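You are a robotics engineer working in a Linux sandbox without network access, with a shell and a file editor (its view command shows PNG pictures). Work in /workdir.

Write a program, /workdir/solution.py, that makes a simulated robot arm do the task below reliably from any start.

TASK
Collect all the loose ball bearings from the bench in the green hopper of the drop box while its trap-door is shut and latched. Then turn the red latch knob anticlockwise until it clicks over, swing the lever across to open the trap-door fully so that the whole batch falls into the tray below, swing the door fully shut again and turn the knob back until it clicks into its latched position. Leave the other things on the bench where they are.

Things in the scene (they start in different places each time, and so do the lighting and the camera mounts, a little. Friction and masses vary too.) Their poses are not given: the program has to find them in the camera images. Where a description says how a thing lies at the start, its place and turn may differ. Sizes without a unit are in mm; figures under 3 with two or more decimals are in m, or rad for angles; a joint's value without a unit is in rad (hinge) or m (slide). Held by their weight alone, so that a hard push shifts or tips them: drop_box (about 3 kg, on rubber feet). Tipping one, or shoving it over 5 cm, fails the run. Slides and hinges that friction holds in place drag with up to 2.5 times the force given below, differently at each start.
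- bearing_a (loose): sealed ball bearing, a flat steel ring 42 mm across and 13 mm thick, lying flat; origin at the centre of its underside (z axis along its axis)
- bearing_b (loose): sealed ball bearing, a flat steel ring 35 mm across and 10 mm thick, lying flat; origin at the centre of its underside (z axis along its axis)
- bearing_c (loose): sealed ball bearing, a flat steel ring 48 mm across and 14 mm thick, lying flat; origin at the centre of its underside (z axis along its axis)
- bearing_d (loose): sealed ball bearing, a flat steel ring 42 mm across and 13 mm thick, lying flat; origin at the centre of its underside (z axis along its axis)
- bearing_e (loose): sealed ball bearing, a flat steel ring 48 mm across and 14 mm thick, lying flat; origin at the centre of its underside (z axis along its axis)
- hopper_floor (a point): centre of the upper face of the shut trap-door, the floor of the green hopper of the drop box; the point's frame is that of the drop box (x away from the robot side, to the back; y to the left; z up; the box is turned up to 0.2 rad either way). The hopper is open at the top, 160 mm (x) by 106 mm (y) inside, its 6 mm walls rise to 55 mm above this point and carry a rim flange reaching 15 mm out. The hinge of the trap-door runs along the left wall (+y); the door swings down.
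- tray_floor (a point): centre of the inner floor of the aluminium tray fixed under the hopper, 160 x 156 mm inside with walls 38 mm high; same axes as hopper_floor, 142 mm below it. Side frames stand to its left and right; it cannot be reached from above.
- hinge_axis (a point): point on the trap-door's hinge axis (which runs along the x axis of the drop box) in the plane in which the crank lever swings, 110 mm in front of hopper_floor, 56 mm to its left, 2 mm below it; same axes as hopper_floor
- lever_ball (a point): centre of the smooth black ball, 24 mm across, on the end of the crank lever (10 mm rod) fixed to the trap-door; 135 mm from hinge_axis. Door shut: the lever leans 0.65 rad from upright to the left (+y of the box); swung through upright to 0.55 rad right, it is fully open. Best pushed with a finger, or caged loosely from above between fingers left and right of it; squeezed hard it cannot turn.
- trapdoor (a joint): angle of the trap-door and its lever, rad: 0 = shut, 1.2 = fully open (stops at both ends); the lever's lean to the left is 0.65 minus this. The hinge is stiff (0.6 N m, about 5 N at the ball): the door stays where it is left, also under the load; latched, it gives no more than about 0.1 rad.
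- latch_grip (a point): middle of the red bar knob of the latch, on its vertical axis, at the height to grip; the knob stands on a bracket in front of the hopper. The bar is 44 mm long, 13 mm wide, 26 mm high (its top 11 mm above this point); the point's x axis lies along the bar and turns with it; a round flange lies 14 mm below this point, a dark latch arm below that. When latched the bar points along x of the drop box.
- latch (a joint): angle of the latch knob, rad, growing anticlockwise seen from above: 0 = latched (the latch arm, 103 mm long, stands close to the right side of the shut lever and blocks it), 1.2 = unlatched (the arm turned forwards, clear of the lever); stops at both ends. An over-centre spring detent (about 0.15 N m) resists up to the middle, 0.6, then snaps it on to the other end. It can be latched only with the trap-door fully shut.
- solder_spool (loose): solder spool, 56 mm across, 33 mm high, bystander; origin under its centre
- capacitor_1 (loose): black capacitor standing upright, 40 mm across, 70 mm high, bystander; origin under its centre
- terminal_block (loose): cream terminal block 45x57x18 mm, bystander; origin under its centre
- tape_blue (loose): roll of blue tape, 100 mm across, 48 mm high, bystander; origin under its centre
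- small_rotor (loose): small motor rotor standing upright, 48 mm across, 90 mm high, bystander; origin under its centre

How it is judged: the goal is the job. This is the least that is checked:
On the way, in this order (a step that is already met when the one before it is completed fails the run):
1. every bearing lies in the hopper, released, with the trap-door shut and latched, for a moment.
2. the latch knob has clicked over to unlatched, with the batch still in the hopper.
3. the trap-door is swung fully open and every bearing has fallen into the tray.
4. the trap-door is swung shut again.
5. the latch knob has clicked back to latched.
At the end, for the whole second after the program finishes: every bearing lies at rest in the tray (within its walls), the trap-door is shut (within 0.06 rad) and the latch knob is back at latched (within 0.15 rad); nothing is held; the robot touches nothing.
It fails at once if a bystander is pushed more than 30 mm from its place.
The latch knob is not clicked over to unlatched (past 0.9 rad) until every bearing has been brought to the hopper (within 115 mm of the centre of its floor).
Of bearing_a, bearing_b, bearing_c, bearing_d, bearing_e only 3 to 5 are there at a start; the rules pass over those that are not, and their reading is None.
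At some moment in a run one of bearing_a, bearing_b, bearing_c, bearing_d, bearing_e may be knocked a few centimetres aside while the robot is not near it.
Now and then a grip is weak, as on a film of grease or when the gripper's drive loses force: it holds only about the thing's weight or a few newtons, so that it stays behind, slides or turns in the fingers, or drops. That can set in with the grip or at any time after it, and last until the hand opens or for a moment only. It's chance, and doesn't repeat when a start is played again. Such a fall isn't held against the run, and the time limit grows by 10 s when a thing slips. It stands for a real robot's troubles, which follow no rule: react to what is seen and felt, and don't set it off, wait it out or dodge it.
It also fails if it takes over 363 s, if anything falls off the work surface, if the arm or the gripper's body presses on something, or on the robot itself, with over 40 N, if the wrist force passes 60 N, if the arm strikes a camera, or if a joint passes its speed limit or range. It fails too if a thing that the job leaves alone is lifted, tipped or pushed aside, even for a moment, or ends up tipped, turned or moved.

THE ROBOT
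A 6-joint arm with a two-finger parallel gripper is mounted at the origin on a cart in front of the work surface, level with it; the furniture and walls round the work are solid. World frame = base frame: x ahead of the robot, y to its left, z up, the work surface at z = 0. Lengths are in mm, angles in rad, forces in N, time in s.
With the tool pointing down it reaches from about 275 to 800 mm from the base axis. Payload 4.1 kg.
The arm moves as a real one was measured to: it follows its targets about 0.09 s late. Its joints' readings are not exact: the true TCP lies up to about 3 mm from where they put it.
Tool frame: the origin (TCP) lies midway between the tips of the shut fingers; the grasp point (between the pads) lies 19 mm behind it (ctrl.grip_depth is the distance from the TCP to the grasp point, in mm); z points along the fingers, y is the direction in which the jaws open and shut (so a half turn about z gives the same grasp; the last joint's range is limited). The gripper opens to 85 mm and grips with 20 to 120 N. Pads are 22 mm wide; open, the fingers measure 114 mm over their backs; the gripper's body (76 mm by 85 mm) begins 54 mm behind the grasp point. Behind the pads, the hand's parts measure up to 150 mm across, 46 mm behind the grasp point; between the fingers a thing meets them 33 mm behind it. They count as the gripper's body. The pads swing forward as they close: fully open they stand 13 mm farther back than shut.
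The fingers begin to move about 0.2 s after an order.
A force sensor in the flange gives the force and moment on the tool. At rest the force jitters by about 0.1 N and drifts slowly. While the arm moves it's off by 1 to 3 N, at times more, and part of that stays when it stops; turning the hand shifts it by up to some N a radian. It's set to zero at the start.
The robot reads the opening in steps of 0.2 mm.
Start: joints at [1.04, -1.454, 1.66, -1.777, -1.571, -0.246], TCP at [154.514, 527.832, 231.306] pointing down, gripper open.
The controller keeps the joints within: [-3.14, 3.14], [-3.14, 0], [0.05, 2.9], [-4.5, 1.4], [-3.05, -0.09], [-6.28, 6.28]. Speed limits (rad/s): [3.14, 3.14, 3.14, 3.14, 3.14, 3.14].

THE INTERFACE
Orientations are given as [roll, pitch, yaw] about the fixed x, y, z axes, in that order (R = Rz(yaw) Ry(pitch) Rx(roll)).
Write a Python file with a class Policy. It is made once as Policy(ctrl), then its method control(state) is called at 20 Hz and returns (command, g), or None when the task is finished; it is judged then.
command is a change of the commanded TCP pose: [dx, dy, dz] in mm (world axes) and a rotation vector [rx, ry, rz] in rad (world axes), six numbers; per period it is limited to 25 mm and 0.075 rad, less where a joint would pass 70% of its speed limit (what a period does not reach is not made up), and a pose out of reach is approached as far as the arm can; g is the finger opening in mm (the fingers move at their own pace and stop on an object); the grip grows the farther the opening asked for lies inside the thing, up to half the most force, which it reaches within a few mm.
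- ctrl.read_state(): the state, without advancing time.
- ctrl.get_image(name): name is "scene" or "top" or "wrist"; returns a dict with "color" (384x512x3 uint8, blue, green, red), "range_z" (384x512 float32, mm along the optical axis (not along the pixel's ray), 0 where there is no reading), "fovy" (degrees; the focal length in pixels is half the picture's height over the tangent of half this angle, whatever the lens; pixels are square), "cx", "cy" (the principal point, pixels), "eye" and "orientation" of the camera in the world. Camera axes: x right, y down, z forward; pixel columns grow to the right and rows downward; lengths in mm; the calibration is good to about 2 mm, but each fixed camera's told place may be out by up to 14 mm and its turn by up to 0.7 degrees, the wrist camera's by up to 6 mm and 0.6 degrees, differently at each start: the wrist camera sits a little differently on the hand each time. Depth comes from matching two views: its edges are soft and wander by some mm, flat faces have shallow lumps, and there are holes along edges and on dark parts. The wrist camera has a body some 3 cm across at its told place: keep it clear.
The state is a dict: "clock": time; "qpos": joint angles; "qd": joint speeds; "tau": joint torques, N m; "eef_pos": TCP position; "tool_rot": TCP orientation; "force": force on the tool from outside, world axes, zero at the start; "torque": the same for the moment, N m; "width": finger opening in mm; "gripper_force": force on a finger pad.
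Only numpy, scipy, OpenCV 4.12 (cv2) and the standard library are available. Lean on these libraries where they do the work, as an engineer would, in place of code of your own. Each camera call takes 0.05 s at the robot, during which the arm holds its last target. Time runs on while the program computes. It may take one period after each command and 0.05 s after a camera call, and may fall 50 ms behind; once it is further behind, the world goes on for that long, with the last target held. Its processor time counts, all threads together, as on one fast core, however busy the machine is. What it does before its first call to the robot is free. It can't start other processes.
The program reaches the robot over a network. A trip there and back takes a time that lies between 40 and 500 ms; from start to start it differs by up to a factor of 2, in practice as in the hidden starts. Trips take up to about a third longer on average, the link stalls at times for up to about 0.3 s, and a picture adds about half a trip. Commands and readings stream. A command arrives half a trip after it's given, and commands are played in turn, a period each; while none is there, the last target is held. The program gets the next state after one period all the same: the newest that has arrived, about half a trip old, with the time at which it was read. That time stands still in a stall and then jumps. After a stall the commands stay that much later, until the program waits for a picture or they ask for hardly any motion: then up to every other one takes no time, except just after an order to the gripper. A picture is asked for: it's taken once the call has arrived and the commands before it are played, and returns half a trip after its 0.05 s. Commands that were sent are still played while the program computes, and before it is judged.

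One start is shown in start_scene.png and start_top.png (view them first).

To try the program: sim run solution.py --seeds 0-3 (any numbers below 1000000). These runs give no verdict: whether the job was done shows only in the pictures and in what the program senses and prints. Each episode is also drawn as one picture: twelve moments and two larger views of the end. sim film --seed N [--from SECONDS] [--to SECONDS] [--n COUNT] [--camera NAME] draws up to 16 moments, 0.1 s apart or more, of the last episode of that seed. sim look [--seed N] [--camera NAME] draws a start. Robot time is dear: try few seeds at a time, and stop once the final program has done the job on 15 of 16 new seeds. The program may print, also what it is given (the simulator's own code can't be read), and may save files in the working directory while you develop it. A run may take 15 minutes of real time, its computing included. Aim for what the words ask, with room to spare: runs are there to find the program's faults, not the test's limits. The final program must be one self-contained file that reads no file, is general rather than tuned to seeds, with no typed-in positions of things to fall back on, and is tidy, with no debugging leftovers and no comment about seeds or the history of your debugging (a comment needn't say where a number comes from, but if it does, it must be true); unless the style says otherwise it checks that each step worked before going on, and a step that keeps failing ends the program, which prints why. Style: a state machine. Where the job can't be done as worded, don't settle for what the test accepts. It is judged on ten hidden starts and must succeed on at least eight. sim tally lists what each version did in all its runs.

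View /workdir/start_scene.png

View /workdir/start_top.png

```bash
cd /workdir; ls -la; sim --help; sim run --help; sim film --help; sim look --help; nproc; python3 -c "import numpy,scipy,cv2;print(numpy.__version__,scipy.__version__,cv2.__version__)"; python3 -c "import matplotlib"
```

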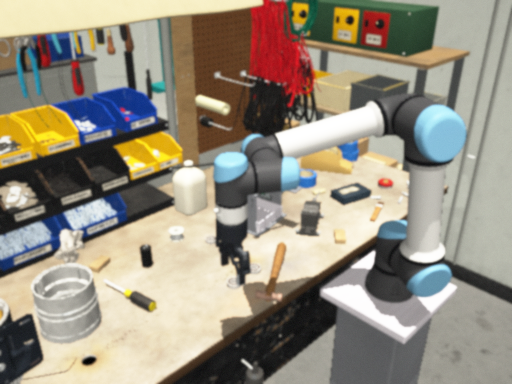

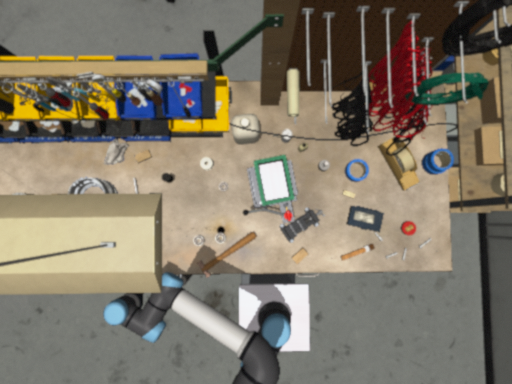

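```text
total 588
drwxr-xr-x  3 agent agent   4096 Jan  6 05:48 .
drwxr-xr-x 23 root  root    4096 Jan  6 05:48 ..
drwxr-xr-x  2 agent agent   4096 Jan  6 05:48 pics
-rw-r--r--  1 agent agent 308886 Jan  1  1970 start_scene.png
-rw-r--r--  1 agent agent 276592 Jan  1  1970 start_top.png
usage: sim [-h] {run,look,film,tally} ...

positional arguments:
  {run,look,film,tally}

options:
  -h, --help            show this help message and exit
usage: sim run [-h] [--seeds SEEDS] [--film] program

positional arguments:
  program

options:
  -h, --help     show this help message and exit
  --seeds SEEDS
  --film
usage: sim film [-h] [--seed SEED] [--from START] [--to STOP] [--n N]
                [--camera CAMERA]

options:
  -h, --help       show this help message and exit
  --seed SEED
  --from START
  --to STOP
  --n N
  --camera CAMERA
usage: sim look [-h] [--seed SEED] [--camera CAMERA]

options:
  -h, --help       show this help message and exit
  --seed SEED
  --camera CAMERA
4
2.3.5 1.16.1 4.12.0
Traceback (most recent call last):
  File "<string>", line 1, in <module>
    import matplotlib
ModuleNotFoundError: No module named 'matplotlib'
```

```bash
cd /workdir; ls pics; for s in 1 2 3 4 5 6; do sim look --seed $s --camera top; done; sim look --seed 1 --camera wrist; ls -la . pics; sim tally
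```

```text
picture: /workdir/pics/look_1.png
picture: /workdir/pics/look_2.png
picture: /workdir/pics/look_3.png
picture: /workdir/pics/look_4.png
picture: /workdir/pics/look_5.png
picture: /workdir/pics/look_6.png
picture: /workdir/pics/look_7.png
.:
total 588
drwxr-xr-x  3 agent agent   4096 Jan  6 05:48 .
drwxr-xr-x 23 root  root    4096 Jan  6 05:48 ..
drwxr-xr-x  2 agent agent   4096 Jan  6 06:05 pics
-rw-r--r--  1 agent agent 308886 Jan  1  1970 start_scene.png
-rw-r--r--  1 agent agent 276592 Jan  1  1970 start_top.png

pics:
total 1856
drwxr-xr-x 2 agent agent   4096 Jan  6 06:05 .
drwxr-xr-x 3 agent agent   4096 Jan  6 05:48 ..
-rw-r--r-- 1 agent agent 273753 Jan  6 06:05 look_1.png
-rw-r--r-- 1 agent agent 278545 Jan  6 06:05 look_2.png
-rw-r--r-- 1 agent agent 273132 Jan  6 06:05 look_3.png
-rw-r--r-- 1 agent agent 280738 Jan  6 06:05 look_4.png
-rw-r--r-- 1 agent agent 279546 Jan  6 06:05 look_5.png
-rw-r--r-- 1 agent agent 270042 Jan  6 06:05 look_6.png
-rw-r--r-- 1 agent agent 224019 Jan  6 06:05 look_7.png
no runs yet
```

```bash
cd /workdir; python3 -c "
import cv2,numpy as np
ims=[cv2.resize(cv2.imread(f'pics/look_{i}.png')[100:300,140:420],None,fx=2.6,fy=2.6,interpolation=cv2.INTER_CUBIC) for i in range(1,7)]
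cv2.imwrite('m.png',np.vstack([np.hstack(ims[i:i+2]) for i in (0,2,4)]))"
```

View /workdir/m.png

View /workdir/pics/look_7.png

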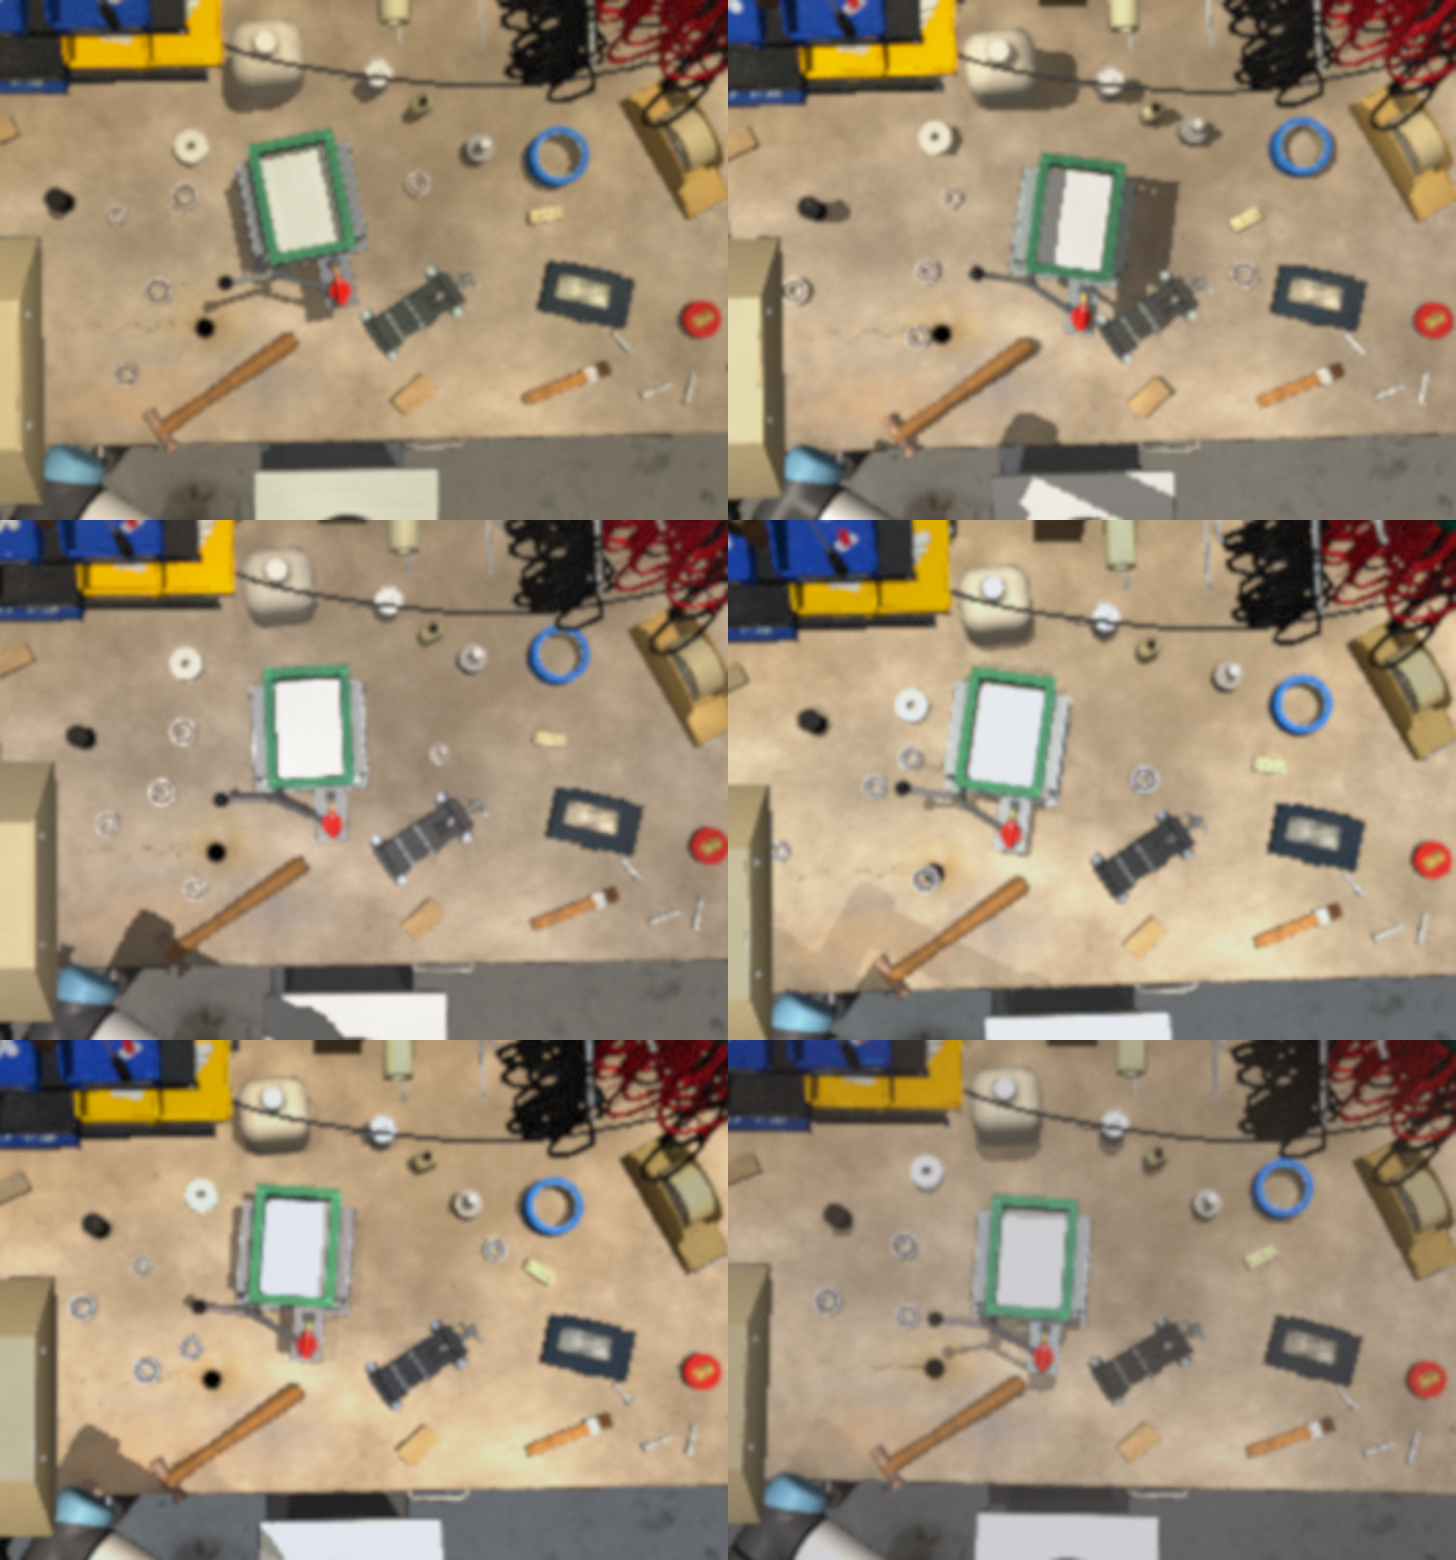

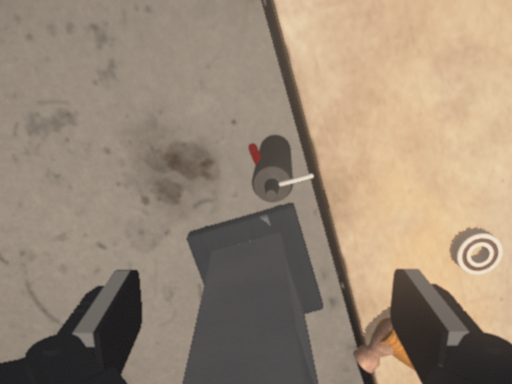

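```bash
cd /workdir; mkdir -p d; cat > p0.py <<'E'
import pickle,numpy as np,time
class Policy:
    def __init__(s,c):
        s.c=c; print([a for a in dir(c) if not a.startswith('_')], c.grip_depth)
    def control(s,st):
        print(st)
        o={'st':st}
        for n in('scene','top','wrist'):
            o[n]=s.c.get_image(n); print(n,{k:v for k,v in o[n].items() if k not in('color','range_z')}, s.c.read_state()['clock'])
        pickle.dump(o,open('d/p0.pkl','wb'))
        return None
E
time sim run p0.py --seeds 4; ls d pics
```

```text
seed 4: ran (2.53 s)
  peaks (forces smoothed over 0.04 s; joint_speed as a share of its limit): {'wrist_N': 0.03, 'joint_speed': 0.0}
  printed:
    ['MotionError', 'get_image', 'grip_depth', 'read_state'] 18.700000000000003
    {'clock': 0.0, 'qpos': array([ 1.039908, -1.453488,  1.660008, -1.777284, -1.570788, -0.246096]), 'qd': array([-1.11061649e-04,  5.47482308e-04, -4.30630897e-04, -1.20512254e-03,
           -4.16497754e-04,  6.17394342e-05]), 'tau': array([ 3.69957298e-03, -2.79435611e+01, -2.26654885e+01, -2.51552989e+00,
           -8.01794020e-03, -2.84006268e-03]), 'eef_pos': array([154.50388655, 527.82954447, 231.29425717]), 'tool_rot': array([-3.14157670e+00,  2.93242485e-05,  1.28600400e+00]), 'force': array([0., 0., 0.]), 'torque': array([ 0.0017803 , -0.00332976,  0.01558163]), 'gripper_force': 0.0, 'width': 85.34}
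    scene {'fovy': 42.16463050195421, 'cx': 248.11123673830286, 'cy': 195.1078650481465, 'eye': array([-563.86067994, 1211.71414528, 1023.36226329]), 'orientation': array([-2.07049689, -0.00992906, -2.36468427])} 0.3083
    top {'fovy': 52.151207897112165, 'cx': 257.80689917647635, 'cy': 197.17276920753983, 'eye': array([ 448.5883267 ,   76.19161629, 1765.84651343]), 'orientation': array([-3.08095768, -0.00371793, -1.60898799])} 0.675
    wrist {'fovy': 48.72426169305796, 'cx': 254.8798814706727, 'cy': 189.09108287161538, 'eye': array([167.24710134, 599.12500561, 373.7984079 ]), 'orientation': array([ 2.85146034e+00, -1.46120877e-04, -2.85029860e-01])} 1.125
1 run
d:
p0.pkl

pics:
look_1.png
look_2.png
look_3.png
look_4.png
look_5.png
look_6.png
look_7.png

real	0m9.822s
user	0m0.023s
sys	0m0.012s
```

```bash
cd /workdir; cat > u.py <<'E'
import pickle,numpy as np,cv2
from scipy.spatial.transform import Rotation as Ro
np.set_printoptions(precision=3,suppress=True,linewidth=150)
def cloud(im):
    f=192/np.tan(np.radians(im['fovy'])/2); v,u=np.mgrid[:384,:512]
    r=np.dstack([(u-im['cx'])/f,(v-im['cy'])/f,np.ones(u.shape)])
    R=Ro.from_euler('xyz',im['orientation']).as_matrix()
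    P=(r*im['range_z'][...,None])@R.T+im['eye']; P[im['range_z']==0]=np.nan
    return P
def cm(z,a,b):
    o=cv2.applyColorMap((np.clip((np.nan_to_num(z)-a)/(b-a),0,1)*255).astype('u1'),cv2.COLORMAP_TURBO); o[np.isnan(z)]=0; return o
E
python3 -c "
from u import *
o=pickle.load(open('d/p0.pkl','rb'))
R=Ro.from_euler('xyz',o['st']['tool_rot']);w=o['wrist']
print(R.inv().apply(w['eye']-o['st']['eef_pos']),(R.inv()*Ro.from_euler('xyz',w['orientation'])).as_matrix())
P=cloud(o['top'])
for u,v in [(100,240),(150,200),(150,285),(165,200),(165,285),(200,120),(250,135),(300,230),(250,260),(350,120),(200,70),(290,90),(280,140),(400,160),(180,200),(360,200)]: print(u,v,P[v,u])
a=np.hstack([o['top']['color'],cm(P[...,2],-20,800),cm(P[...,2],-20,60)])
b=np.hstack([w['color'],cm(cloud(w)[...,2],-10,30),cm(cloud(o['scene'])[...,2],-20,800)])
cv2.imwrite('m.png',np.vstack([a,b]))"
```

View /workdir/m.png

```text
[  72.      -7.803 -142.506] [[-0.    -0.958 -0.286]
 [ 1.    -0.     0.   ]
 [-0.    -0.286  0.958]]
100 240 [420.416 416.585 909.603]
150 200 [539.345 459.106 342.   ]
150 285 [315.757 317.689 883.013]
165 200 [559.008 485.231  -6.852]
165 285 [260.435 368.298 527.363]
200 120 [812.589 261.855 396.103]
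250 135 [801.064  88.825 176.356]
300 230 [ 402.769 -109.978   73.448]
250 260 [276.209 111.049   2.847]
350 120 [ 808.471 -284.633  333.834]
200 70 [829.567 202.347 807.824]
290 90 [909.761 -61.38  393.413]
280 140 [785.768 -36.533 127.788]
400 160 [ 685.098 -547.056  104.366]
180 200 [556.136 416.576  -1.949]
360 200 [ 525.258 -395.077   -1.459]
```

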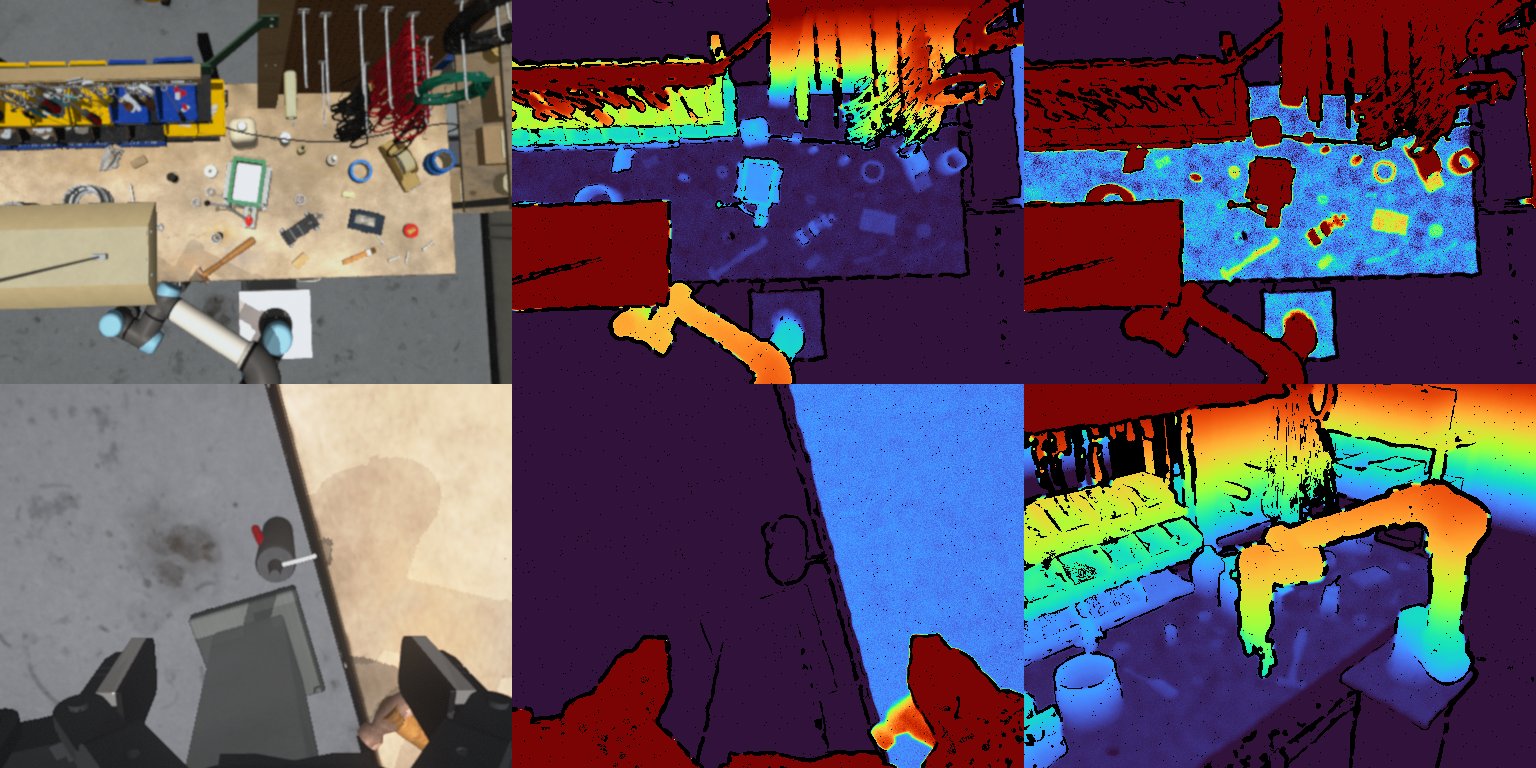

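```bash
cd /workdir; cat >> u.py <<'E'
def fk(q):
    d=[162.5,0,0,133.3,99.7,99.6];a=[0,-425,-392.2,0,0,0];al=[np.pi/2,0,0,np.pi/2,-np.pi/2,0]
    T=np.diag([-1.,-1,1,1]);o=[]
    for i in range(6):
        c,s,ca,sa=np.cos(q[i]),np.sin(q[i]),np.cos(al[i]),np.sin(al[i])
        T=T@np.array([[c,-s*ca,s*sa,a[i]*c],[s,c*ca,-c*sa,a[i]*s],[0,sa,ca,d[i]],[0,0,0,1]]);o.append(T)
    return o
E
python3 -c "
from u import *
o=pickle.load(open('d/p0.pkl','rb'))
for T in fk(o['st']['qpos']):print(T[:3,3])
print(T,Ro.from_euler('xyz',o['st']['tool_rot']).as_matrix())
for n in('scene','top'):
  P=cloud(o[n]).reshape(-1,3);P=P[P[:,2]>300]
  print(n)
  for x in range(900,250,-50):
    print(x,' '.join('%5d'%(np.percentile(Q[:,2],5) if len(Q:=P[(abs(P[:,0]-x)<25)&(abs(P[:,1]-y)<50)])>3 else 0) for y in range(800,-700,-100)))
"
cat > p1.py <<'E'
import pickle,numpy as np,time,cv2,os
from scipy.spatial.transform import Rotation as Ro
def cloud(im):
    f=192/np.tan(np.radians(im['fovy'])/2); v,u=np.mgrid[:384,:512]
    r=np.dstack([(u-im['cx'])/f,(v-im['cy'])/f,np.ones(u.shape)])
    R=Ro.from_euler('xyz',im['orientation']).as_matrix()
    P=(r*im['range_z'][...,None])@R.T+im['eye']; P[im['range_z']==0]=np.nan
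    return P
class Policy:
    def __init__(s,c):
        s.c=c; s.gen=s.run(); s.g=85; s.o=[]
    def control(s,st):
        s.st=st
        c=next(s.gen,None)
        return None if c is None else (c,s.g)
    def go(s,p,yaw):
        d=np.r_[np.array(p)-s.p,0,0,yaw-s.yaw]; n=int(max(np.linalg.norm(d[:3])/10,abs(d[5])/.04,10))
        t=np.linspace(0,1,n+1)
        for k in np.diff(t*t*(3-2*t)): yield d*k
        s.p=np.array(p,float);s.yaw=yaw
        for k in range(6): yield np.zeros(6)
        im=s.c.get_image('wrist'); im['st']=s.c.read_state(); s.o.append(im)
        print(round(im['st']['clock'],2),(im['st']['eef_pos']-s.p).round(2),im['st']['force'].round(1),im['st']['width'])
    def run(s):
        s.p=s.st['eef_pos'];s.yaw=s.st['tool_rot'][2]
        t=s.c.get_image('top');P=cloud(t);h=cv2.cvtColor(t['color'],cv2.COLOR_BGR2HSV)
        m=(h[...,0]>55)&(h[...,0]<90)&(h[...,1]>70)&(abs(P[...,2]-210)<30)&(P[...,0]<800)
        c=P[m].mean(0);print(c)
        for p in [(380,450,330),(560,380,330),(420,200,330),(420,-50,330),(420,-300,330),(600,-250,330)]:
            yield from s.go(p,0)
        yield from s.go((c[0]-20,c[1],380),0)
        yield from s.go((c[0]-40,c[1]+20,380),1.5)
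        yield from s.go((c[0]-40,c[1]+20,380),-1.5)
        yield from s.go((c[0]-140,c[1]+20,300),0)
        s.g=0
        yield from s.go((400,300,330),0)
        s.g=48
        yield from s.go((380,380,130),0)
        pickle.dump((t,s.o,s.c.get_image('scene')),open('d/p1_%d.pkl'%round(t['eye'][0]*10),'wb'))
E
sim run p1.py --seeds 4; sim run p1.py --seeds 2; ls -lt d
```

```text
[  0.    0.  162.5]
[ 25.184  42.895 584.579]
[219.535 373.925 504.156]
[104.583 441.415 504.156]
[155.061 527.392 504.153]
[155.059 527.389 404.553]
[[  0.96   -0.281  -0.    155.059]
 [ -0.281  -0.96   -0.    527.389]
 [ -0.      0.     -1.    404.553]
 [  0.      0.      0.      1.   ]] [[ 0.281  0.96  -0.   ]
 [ 0.96  -0.281 -0.   ]
 [-0.    -0.    -1.   ]]
scene
900   380   308   312   331   309   309   301     0   371   353   300   323   447   315   372
850   359   313   306   346   308   305   302     0   372   358   300   324   437   303   359
800   380   378   376   382   382   384   377     0   385     0   301   316   387   353   303
750     0   682   590   708   677     0     0     0     0     0     0   334   386   366     0
700     0     0     0     0     0     0     0     0     0     0     0     0     0     0     0
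650     0     0     0     0     0   764     0     0     0     0     0     0     0     0     0
600     0     0     0     0     0     0     0     0     0     0     0     0     0     0     0
550     0     0     0     0   783     0     0     0     0     0     0     0     0     0     0
500     0     0     0     0     0     0     0     0     0     0     0     0     0     0     0
450     0     0     0     0     0     0     0     0     0     0     0     0     0     0     0
400     0     0     0   815     0     0     0     0     0     0     0     0     0     0   390
350     0     0     0     0   444     0     0     0     0     0     0     0     0     0     0
300   864   862   851   848   842   848     0     0     0     0     0     0     0     0     0
top
900   480   427   401   400   397   396   370   745   348   370   306   327   599   567   730
850   408   424   400   398   398   397   392     0   353   352   305   316   370   561   371
800   323   404   423   407   393   385   378     0     0   336   503   320   430   436   534
750     0   667   580   592   695   791     0     0     0     0     0   304   352   343     0
700     0     0     0     0     0     0     0     0     0     0     0     0     0     0     0
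650     0     0     0     0     0     0     0     0     0     0     0     0     0     0     0
600     0     0     0     0     0     0     0     0     0     0     0     0     0     0     0
550     0     0     0     0     0     0     0     0     0     0     0     0     0     0     0
500     0   808   835   833   827   827     0     0     0     0     0     0     0     0     0
450     0     0   881   881   878   834     0     0     0     0     0     0     0     0     0
400     0     0   905   906   906   855     0     0     0     0     0     0     0     0     0
350     0     0   906   905   906   856     0     0     0     0     0     0     0     0     0
300     0   856   858   857   857   840     0     0     0     0     0     0     0     0     0
seed 4: ran (29.48 s)
  peaks (forces smoothed over 0.04 s; joint_speed as a share of its limit): {'wrist_N': 2.04, 'joint_speed': 0.38}
  printed:
    [612.05066431 110.36646257 193.92955751]
    2.66 [ 0.    0.01 -0.  ] [-0.   4.2  0.1] 85.0
    4.53 [ 0.02 -0.02  0.03] [0.6 3.7 0.3] 85.0
    6.37 [0.01 0.   0.  ] [ 0.7  3.8 -0.1] 85.0
    8.37 [0.01 0.   0.01] [ 1.1  4.6 -0.2] 85.0
    10.34 [ 0.01 -0.01  0.  ] [ 0.7  3.8 -0.2] 85.0
    11.97 [ 0.02 -0.    0.03] [ 0.8  3.4 -0.3] 85.0
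    14.52 [ 0.01 -0.01 -0.02] [0.6 3.3 0.3] 85.0
    17.07 [-0.01  0.01 -0.01] [ 0.9 -0.5 -0.1] 85.0
    21.61 [-0.   -0.    0.02] [3.4 3.9 0.6] 85.0
    24.21 [0.   0.01 0.01] [0.4 3.3 0.6] 85.0
    25.83 [0.   0.01 0.01] [ 1.   3.5 -0.3] 0.0
    27.68 [ 0.01 -0.    0.  ] [0.8 3.9 0.9] 47.940000000000005
seed 4 drawn, picture: /workdir/pics/film_2_4.png
1 run
seed 2: ran (29.8 s)
  peaks (forces smoothed over 0.04 s; joint_speed as a share of its limit): {'wrist_N': 2.79, 'joint_speed': 0.39}
  printed:
    [594.60787112  10.32354527 205.00440934]
    2.72 [0.01 0.01 0.  ] [-2.  -0.8  0. ] 85.0
    4.41 [0.02 0.   0.02] [-1.  -1.3  0.5] 85.0
    6.28 [ 0.02 -0.01  0.  ] [-1.4 -0.4  0.1] 85.0
    8.22 [ 0.02 -0.01  0.02] [-1.3 -1.2  0.1] 85.0
    10.29 [0.02 0.   0.01] [-1.5 -1.1 -1.1] 85.0
    11.98 [0.03 0.02 0.03] [-1.4 -1.  -0.3] 85.0
    14.12 [0.01 0.01 0.  ] [-0.9 -1.6 -1. ] 85.0
    16.77 [ 0.02 -0.01  0.  ] [ 0.7 -0.2 -0.5] 85.0
    21.27 [0.02 0.01 0.02] [-2.4  0.8 -0.2] 85.0
    23.94 [0.02 0.   0.02] [-1.5 -1.5  0.6] 85.0
    26.05 [0.02 0.02 0.02] [-0.8 -1.2  0.2] 0.0
    27.86 [ 0.    0.01 -0.01] [-1.1 -0.9  0.3] 47.940000000000005
seed 2 drawn, picture: /workdir/pics/film_3_2.png
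1 run
total 41692
-rw-r--r-- 1 agent agent 19277384 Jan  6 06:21 p1_4380.pkl
-rw-r--r-- 1 agent agent 19277384 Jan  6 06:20 p1_4486.pkl
-rw-r--r-- 1 agent agent  4130338 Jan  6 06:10 p0.pkl
```

```bash
cd /workdir; python3 -c "
from u import *
t,o,s=pickle.load(open('d/p1_4486.pkl','rb'))
g=lambda L:np.vstack([np.hstack(L[i:i+3]) for i in range(0,12,3)])
cv2.imwrite('m.png',g([i['color'] for i in o]))
cv2.imwrite('m2.png',g([cm(cloud(i)[...,2],*((120,280) if 6<=k<=9 else (-8,25))) for k,i in enumerate(o)]))
"
```

View /workdir/m.png

View /workdir/m2.png

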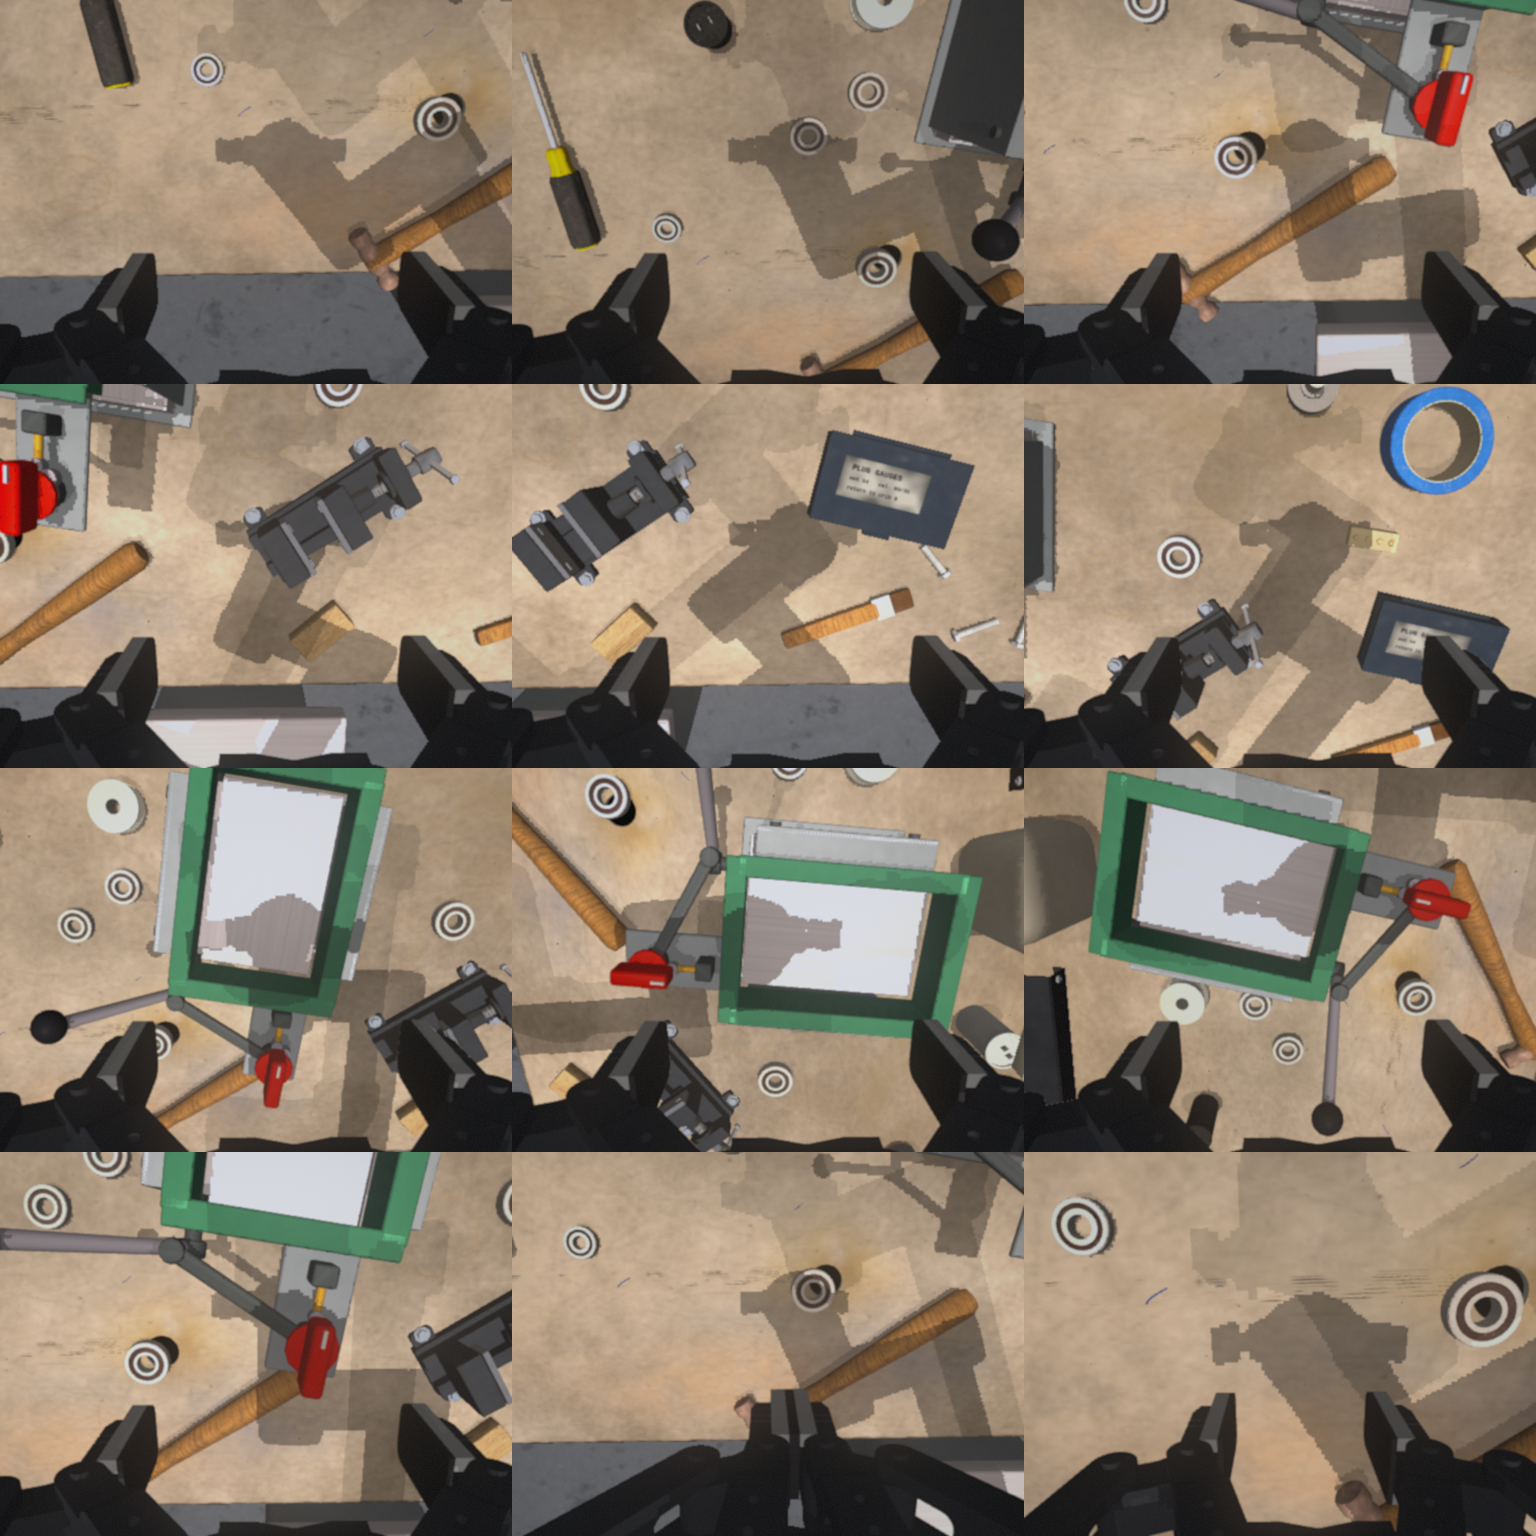

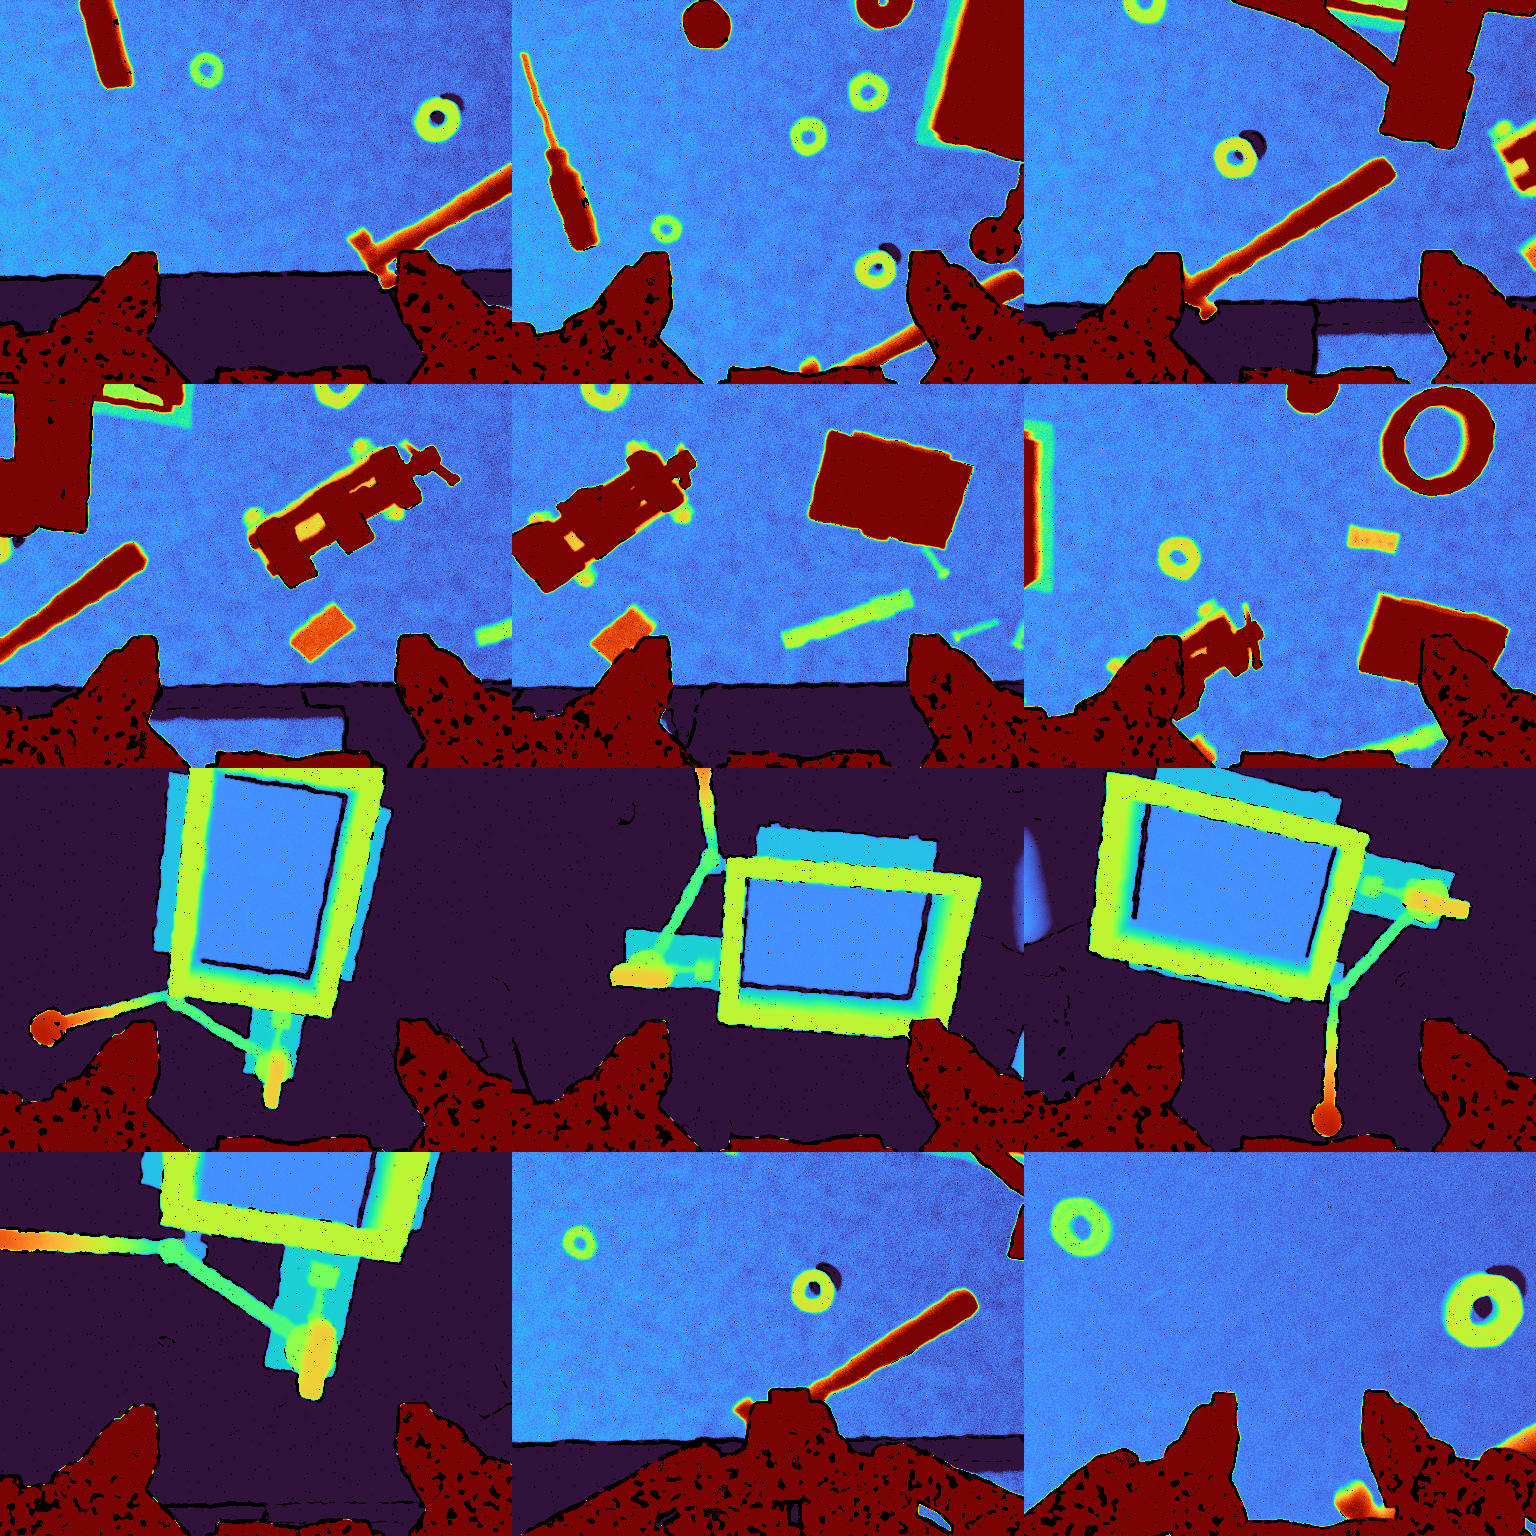

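```bash
cd /workdir; cat > a1.py <<'E'
from u import *
from scipy.optimize import least_squares
from scipy import ndimage as ni
outs=[]
for fn in ('d/p1_4486.pkl','d/p1_4380.pkl'):
  t,o,s=pickle.load(open(fn,'rb'));print(fn,o[0]['fovy'],o[0]['cx'],o[0]['cy'])
  allp=[];allc=[]
  for k,im in enumerate(o):
    P=cloud(im);z=P[...,2]
    R=Ro.from_euler('xyz',im['st']['tool_rot'])
    if k==0: print(R.inv().apply(im['eye']-im['st']['eef_pos']),(R.inv()*Ro.from_euler('xyz',im['orientation'])).as_rotvec())
    Q=P[abs(z)<6]-np.r_[im['eye'][:2],0]; pl=np.linalg.lstsq(np.c_[Q[:,:2]/1000,np.ones(len(Q))],Q[:,2],rcond=None)[0]
    print(k,'plane',pl,end=' ')
    z2=z-((P[...,:2]-im['eye'][:2])@pl[:2]/1000+pl[2])
    L,n=ni.label((z2>6)&(z2<17))
    for i in range(1,n+1):
        Q=P[L==i]
        if len(Q)<200: continue
        c=Q.mean(0);r=np.linalg.norm(Q[:,:2]-c[:2],axis=1)
        if r.max()<28 and r.min()>4: print(c[:2].round(1),np.percentile(r,[1,99]).round(1),np.percentile(z2[L==i],70).round(1),end=' | ')
    print()
    if 6<=k<=9:
        h=cv2.cvtColor(im['color'],cv2.COLOR_BGR2HSV)
        g=(h[...,0]>55)&(h[...,0]<90)&(h[...,1]>70)&(z>150)
        zt=np.percentile(z[g],75);m=g&(abs(z-zt)<4)
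        (cx,cy),(w,hh),a=cv2.minAreaRect(P[m][:,:2].astype('f4'));a=np.radians((a+45)%90-45)
        zf=np.nanmedian(z[np.hypot(P[...,0]-cx,P[...,1]-cy)<35])
        print('   rim',np.array([cx,cy,w,hh,a,np.median(z[m]),zf]))
        B=Ro.from_euler('z',-a).apply((P-[cx,cy,zf]).reshape(-1,3)).reshape(P.shape)
        r=((h[...,0]<8)|(h[...,0]>172))&(h[...,1]>130)&(z>150);zt=np.percentile(z[r],90);m=r&(z>zt-4)
        print('   knob',cv2.minAreaRect(B[m][:,:2].astype('f4')),np.median(B[m][:,2]))
        Q=B[np.linalg.norm(B-[-110,137.7,105.5],axis=2)<17]
        if len(Q)>30: print('   ball',least_squares(lambda c:np.linalg.norm(Q-c,axis=1)-12,[-110,137.7,100],loss='cauchy').x,len(Q))
        if k<9: allp.append(B.reshape(-1,3));allc.append(im['color'].reshape(-1,3));fr=(a,cx,cy,zf)
  for k in (1,2,3,5,9):
    allp.append(Ro.from_euler('z',-fr[0]).apply((cloud(o[k])-fr[1:]).reshape(-1,3)));allc.append(o[k]['color'].reshape(-1,3))
  B=np.vstack(allp);C=np.vstack(allc);m=(abs(B[:,0])<200)&(abs(B[:,1])<160)&(B[:,2]<125);B=B[m];C=C[m]
def draw(a,b,d,C,s=1.5):
    I=np.full((600,600,3),255,'u1');i=np.argsort(d);u=(300+a*s).astype(int).clip(0,599);v=(300-b*s).astype(int).clip(0,599);I[v[i],u[i]]=C[i]
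    st=int(s*(50 if s<2 else 10));I[300%st::st,::3]=(255,0,0);I[::3,300%st::st]=(255,0,0);return I
r1=np.hstack([draw(-B[:,1],B[:,0],B[:,2],C),draw(-B[:,1],B[:,2],-B[:,0],C),draw(B[:,0],B[:,2],-B[:,1],C)])
r2=[]
for k in(0,11,10):
    im=o[k];T=Ro.from_euler('xyz',im['st']['tool_rot']).inv().apply(cloud(im).reshape(-1,3)-im['st']['eef_pos']);m=T[:,2]<20
    r2.append(draw(T[m,1],-T[m,2],T[m,0],im['color'].reshape(-1,3)[m],3.5))
cv2.imwrite('m.png',np.vstack([r1,np.hstack(r2)]))
E
python3 a1.py
```

View /workdir/m.png

```text
d/p1_4486.pkl 48.72426169305796 254.8798814706727 189.09108287161538
[  72.016   -7.798 -142.504] [-0.228 -0.228  1.559]
0 plane [-2.127  4.816 -2.783] [444.7 509.1] [ 7.3 18. ] 10.1 | 
1 plane [-0.717  3.67  -2.339] [602. 280.] [ 7.9 22.3] 12.0 | [554.8 342.3] [ 7.3 21.7] 12.0 | [444.9 506.2] [ 6.  18.8] 10.0 | 
2 plane [-0.422  3.559 -2.651] [390.5 257. ] [ 9.5 24.8] 13.9 | 
3 plane [ 0.74   3.241 -2.534] 
4 plane [-0.732  1.276 -2.664] 
5 plane [-0.131  2.655 -2.422] 
6 plane [-0.855  3.531 -2.527] [599.3 278.9] [ 7.4 22.8] 12.1 | [551.2 341.6] [ 7.9 23.7] 12.0 | 
   rim [621.028 107.913 135.441 190.022  -0.153 206.352 151.569]
   knob ((-153.23219299316406, -29.264986038208008), (10.93680191040039, 44.728023529052734), 89.661376953125) 69.3620055199235
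   ball [-109.242  137.515  103.557] 924
7 plane [ 0.324 -1.115 -2.515] [390.4 253.7] [ 9.3 26.4] 13.8 | 
   rim [622.033 106.936 135.535 188.813  -0.155 206.397 400.667]
   knob ((-153.74517822265625, -28.477567672729492), (42.290550231933594, 12.3197660446167), 0.7316699028015137) -179.76093969275334
8 plane [ 4.294  5.214 -2.84 ] [553.9 341.4] [ 6.7 24.6] 11.8 | 
   rim [622.905 108.459 135.076 189.307  -0.154 206.408 425.577]
   knob ((-154.206787109375, -30.034297943115234), (12.039502143859863, 44.0592155456543), 88.8834228515625) -205.32628023793114
9 plane [-0.222  3.483 -2.624] [551.7 341.6] [ 7.4 23.4] 12.1 | 
   rim [555.825 119.097 136.586  56.68   -0.132 206.081 149.865]
   knob ((-88.26868438720703, -27.35930824279785), (42.76609802246094, 13.572843551635742), 1.2032358646392822) 70.86221813480728
10 plane [-1.307  4.369 -2.804] [443.5 508.5] [ 6.6 18.4] 10.3 | [390.7 257.7] [ 8.9 25.3] 13.9 | 
11 plane [-2.281  4.626 -3.145] [445.1 507.8] [ 6.5 18.7] 10.3 | [257.8 331.8] [ 5.9 23.8] 14.2 | 
d/p1_4380.pkl 48.72426169305796 254.8798814706727 189.09108287161538
[  72.018   -7.78  -142.505] [-0.228 -0.228  1.559]
0 plane [ 1.329 -1.749  1.778] [478.  495.3] [ 9.7 25.2] 14.0 | [392.2 283.9] [ 6.7 22.6] 12.1 | 
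1 plane [ 1.943 -2.054  1.962] [636. 217.] [ 7.1 19.1] 10.2 | [506.5 264. ] [ 7.8 22.5] 12.2 | [392.6 282.3] [ 6.9 24. ] 12.0 | 
2 plane [ 2.578 -2.742  1.76 ] [507.1 264.4] [ 6.9 21.6] 12.2 | [393.1 281.3] [ 7.4 22. ] 12.1 | 
3 plane [ 3.434 -3.891  1.847] 
4 plane [ 3.298 -5.284  1.881] [ 486.2 -296.4] [ 9.3 24.5] 14.0 | 
5 plane [ 2.951 -4.458  2.042] 
6 plane [ 2.801 -3.661  1.988] [634.6 213.8] [ 6.2 18.6] 10.2 | [506.7 260.7] [ 6.3 24. ] 11.8 | 
   rim [575.824   5.371 135.832 189.714  -0.162 210.721 153.954]
   knob ((-152.8815460205078, -28.60875129699707), (11.848546028137207, 42.75446701049805), 86.49665069580078) 70.87757294693682
   ball [-110.291  137.944  104.066] 856
7 plane [7.213 1.002 1.849] 
   rim [583.484   1.372 135.165 189.592  -0.158 210.717 155.07 ]
   knob ((-154.30108642578125, -28.206735610961914), (12.301814079284668, 42.22758865356445), 89.0009994506836) 69.00581239028537
8 plane [-1.924  0.63   1.724] [638.8 222.4] [ 7.  19.3] 9.8 | [509.1 269.5] [ 7.5 24.5] 11.9 | 
   rim [579.353  13.02  135.497 189.381  -0.164 210.472 405.916]
   knob ((-152.694580078125, -31.05828857421875), (42.76033401489258, 11.865188598632812), 0.7773828506469727) -180.35346381369308
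9 plane [ 3.676 -3.441  1.818] [506.8 261.4] [ 7.8 23.6] 11.9 | [392.4 280. ] [ 7.  24.8] 12.3 | 
   rim [525.017  14.27  135.806  85.359  -0.155 210.584 153.993]
   knob ((-102.05838012695312, -28.723852157592773), (12.776914596557617, 42.3859977722168), 89.28804016113281) 71.08800003385764
10 plane [ 2.224 -2.274  1.771] [505.3 264.3] [ 7.9 21.6] 12.2 | [392.7 282.3] [ 8.4 22. ] 12.1 | 
11 plane [ 1.251 -1.654  1.211] [392.9 283.8] [ 7.7 23.5] 12.4 |
```

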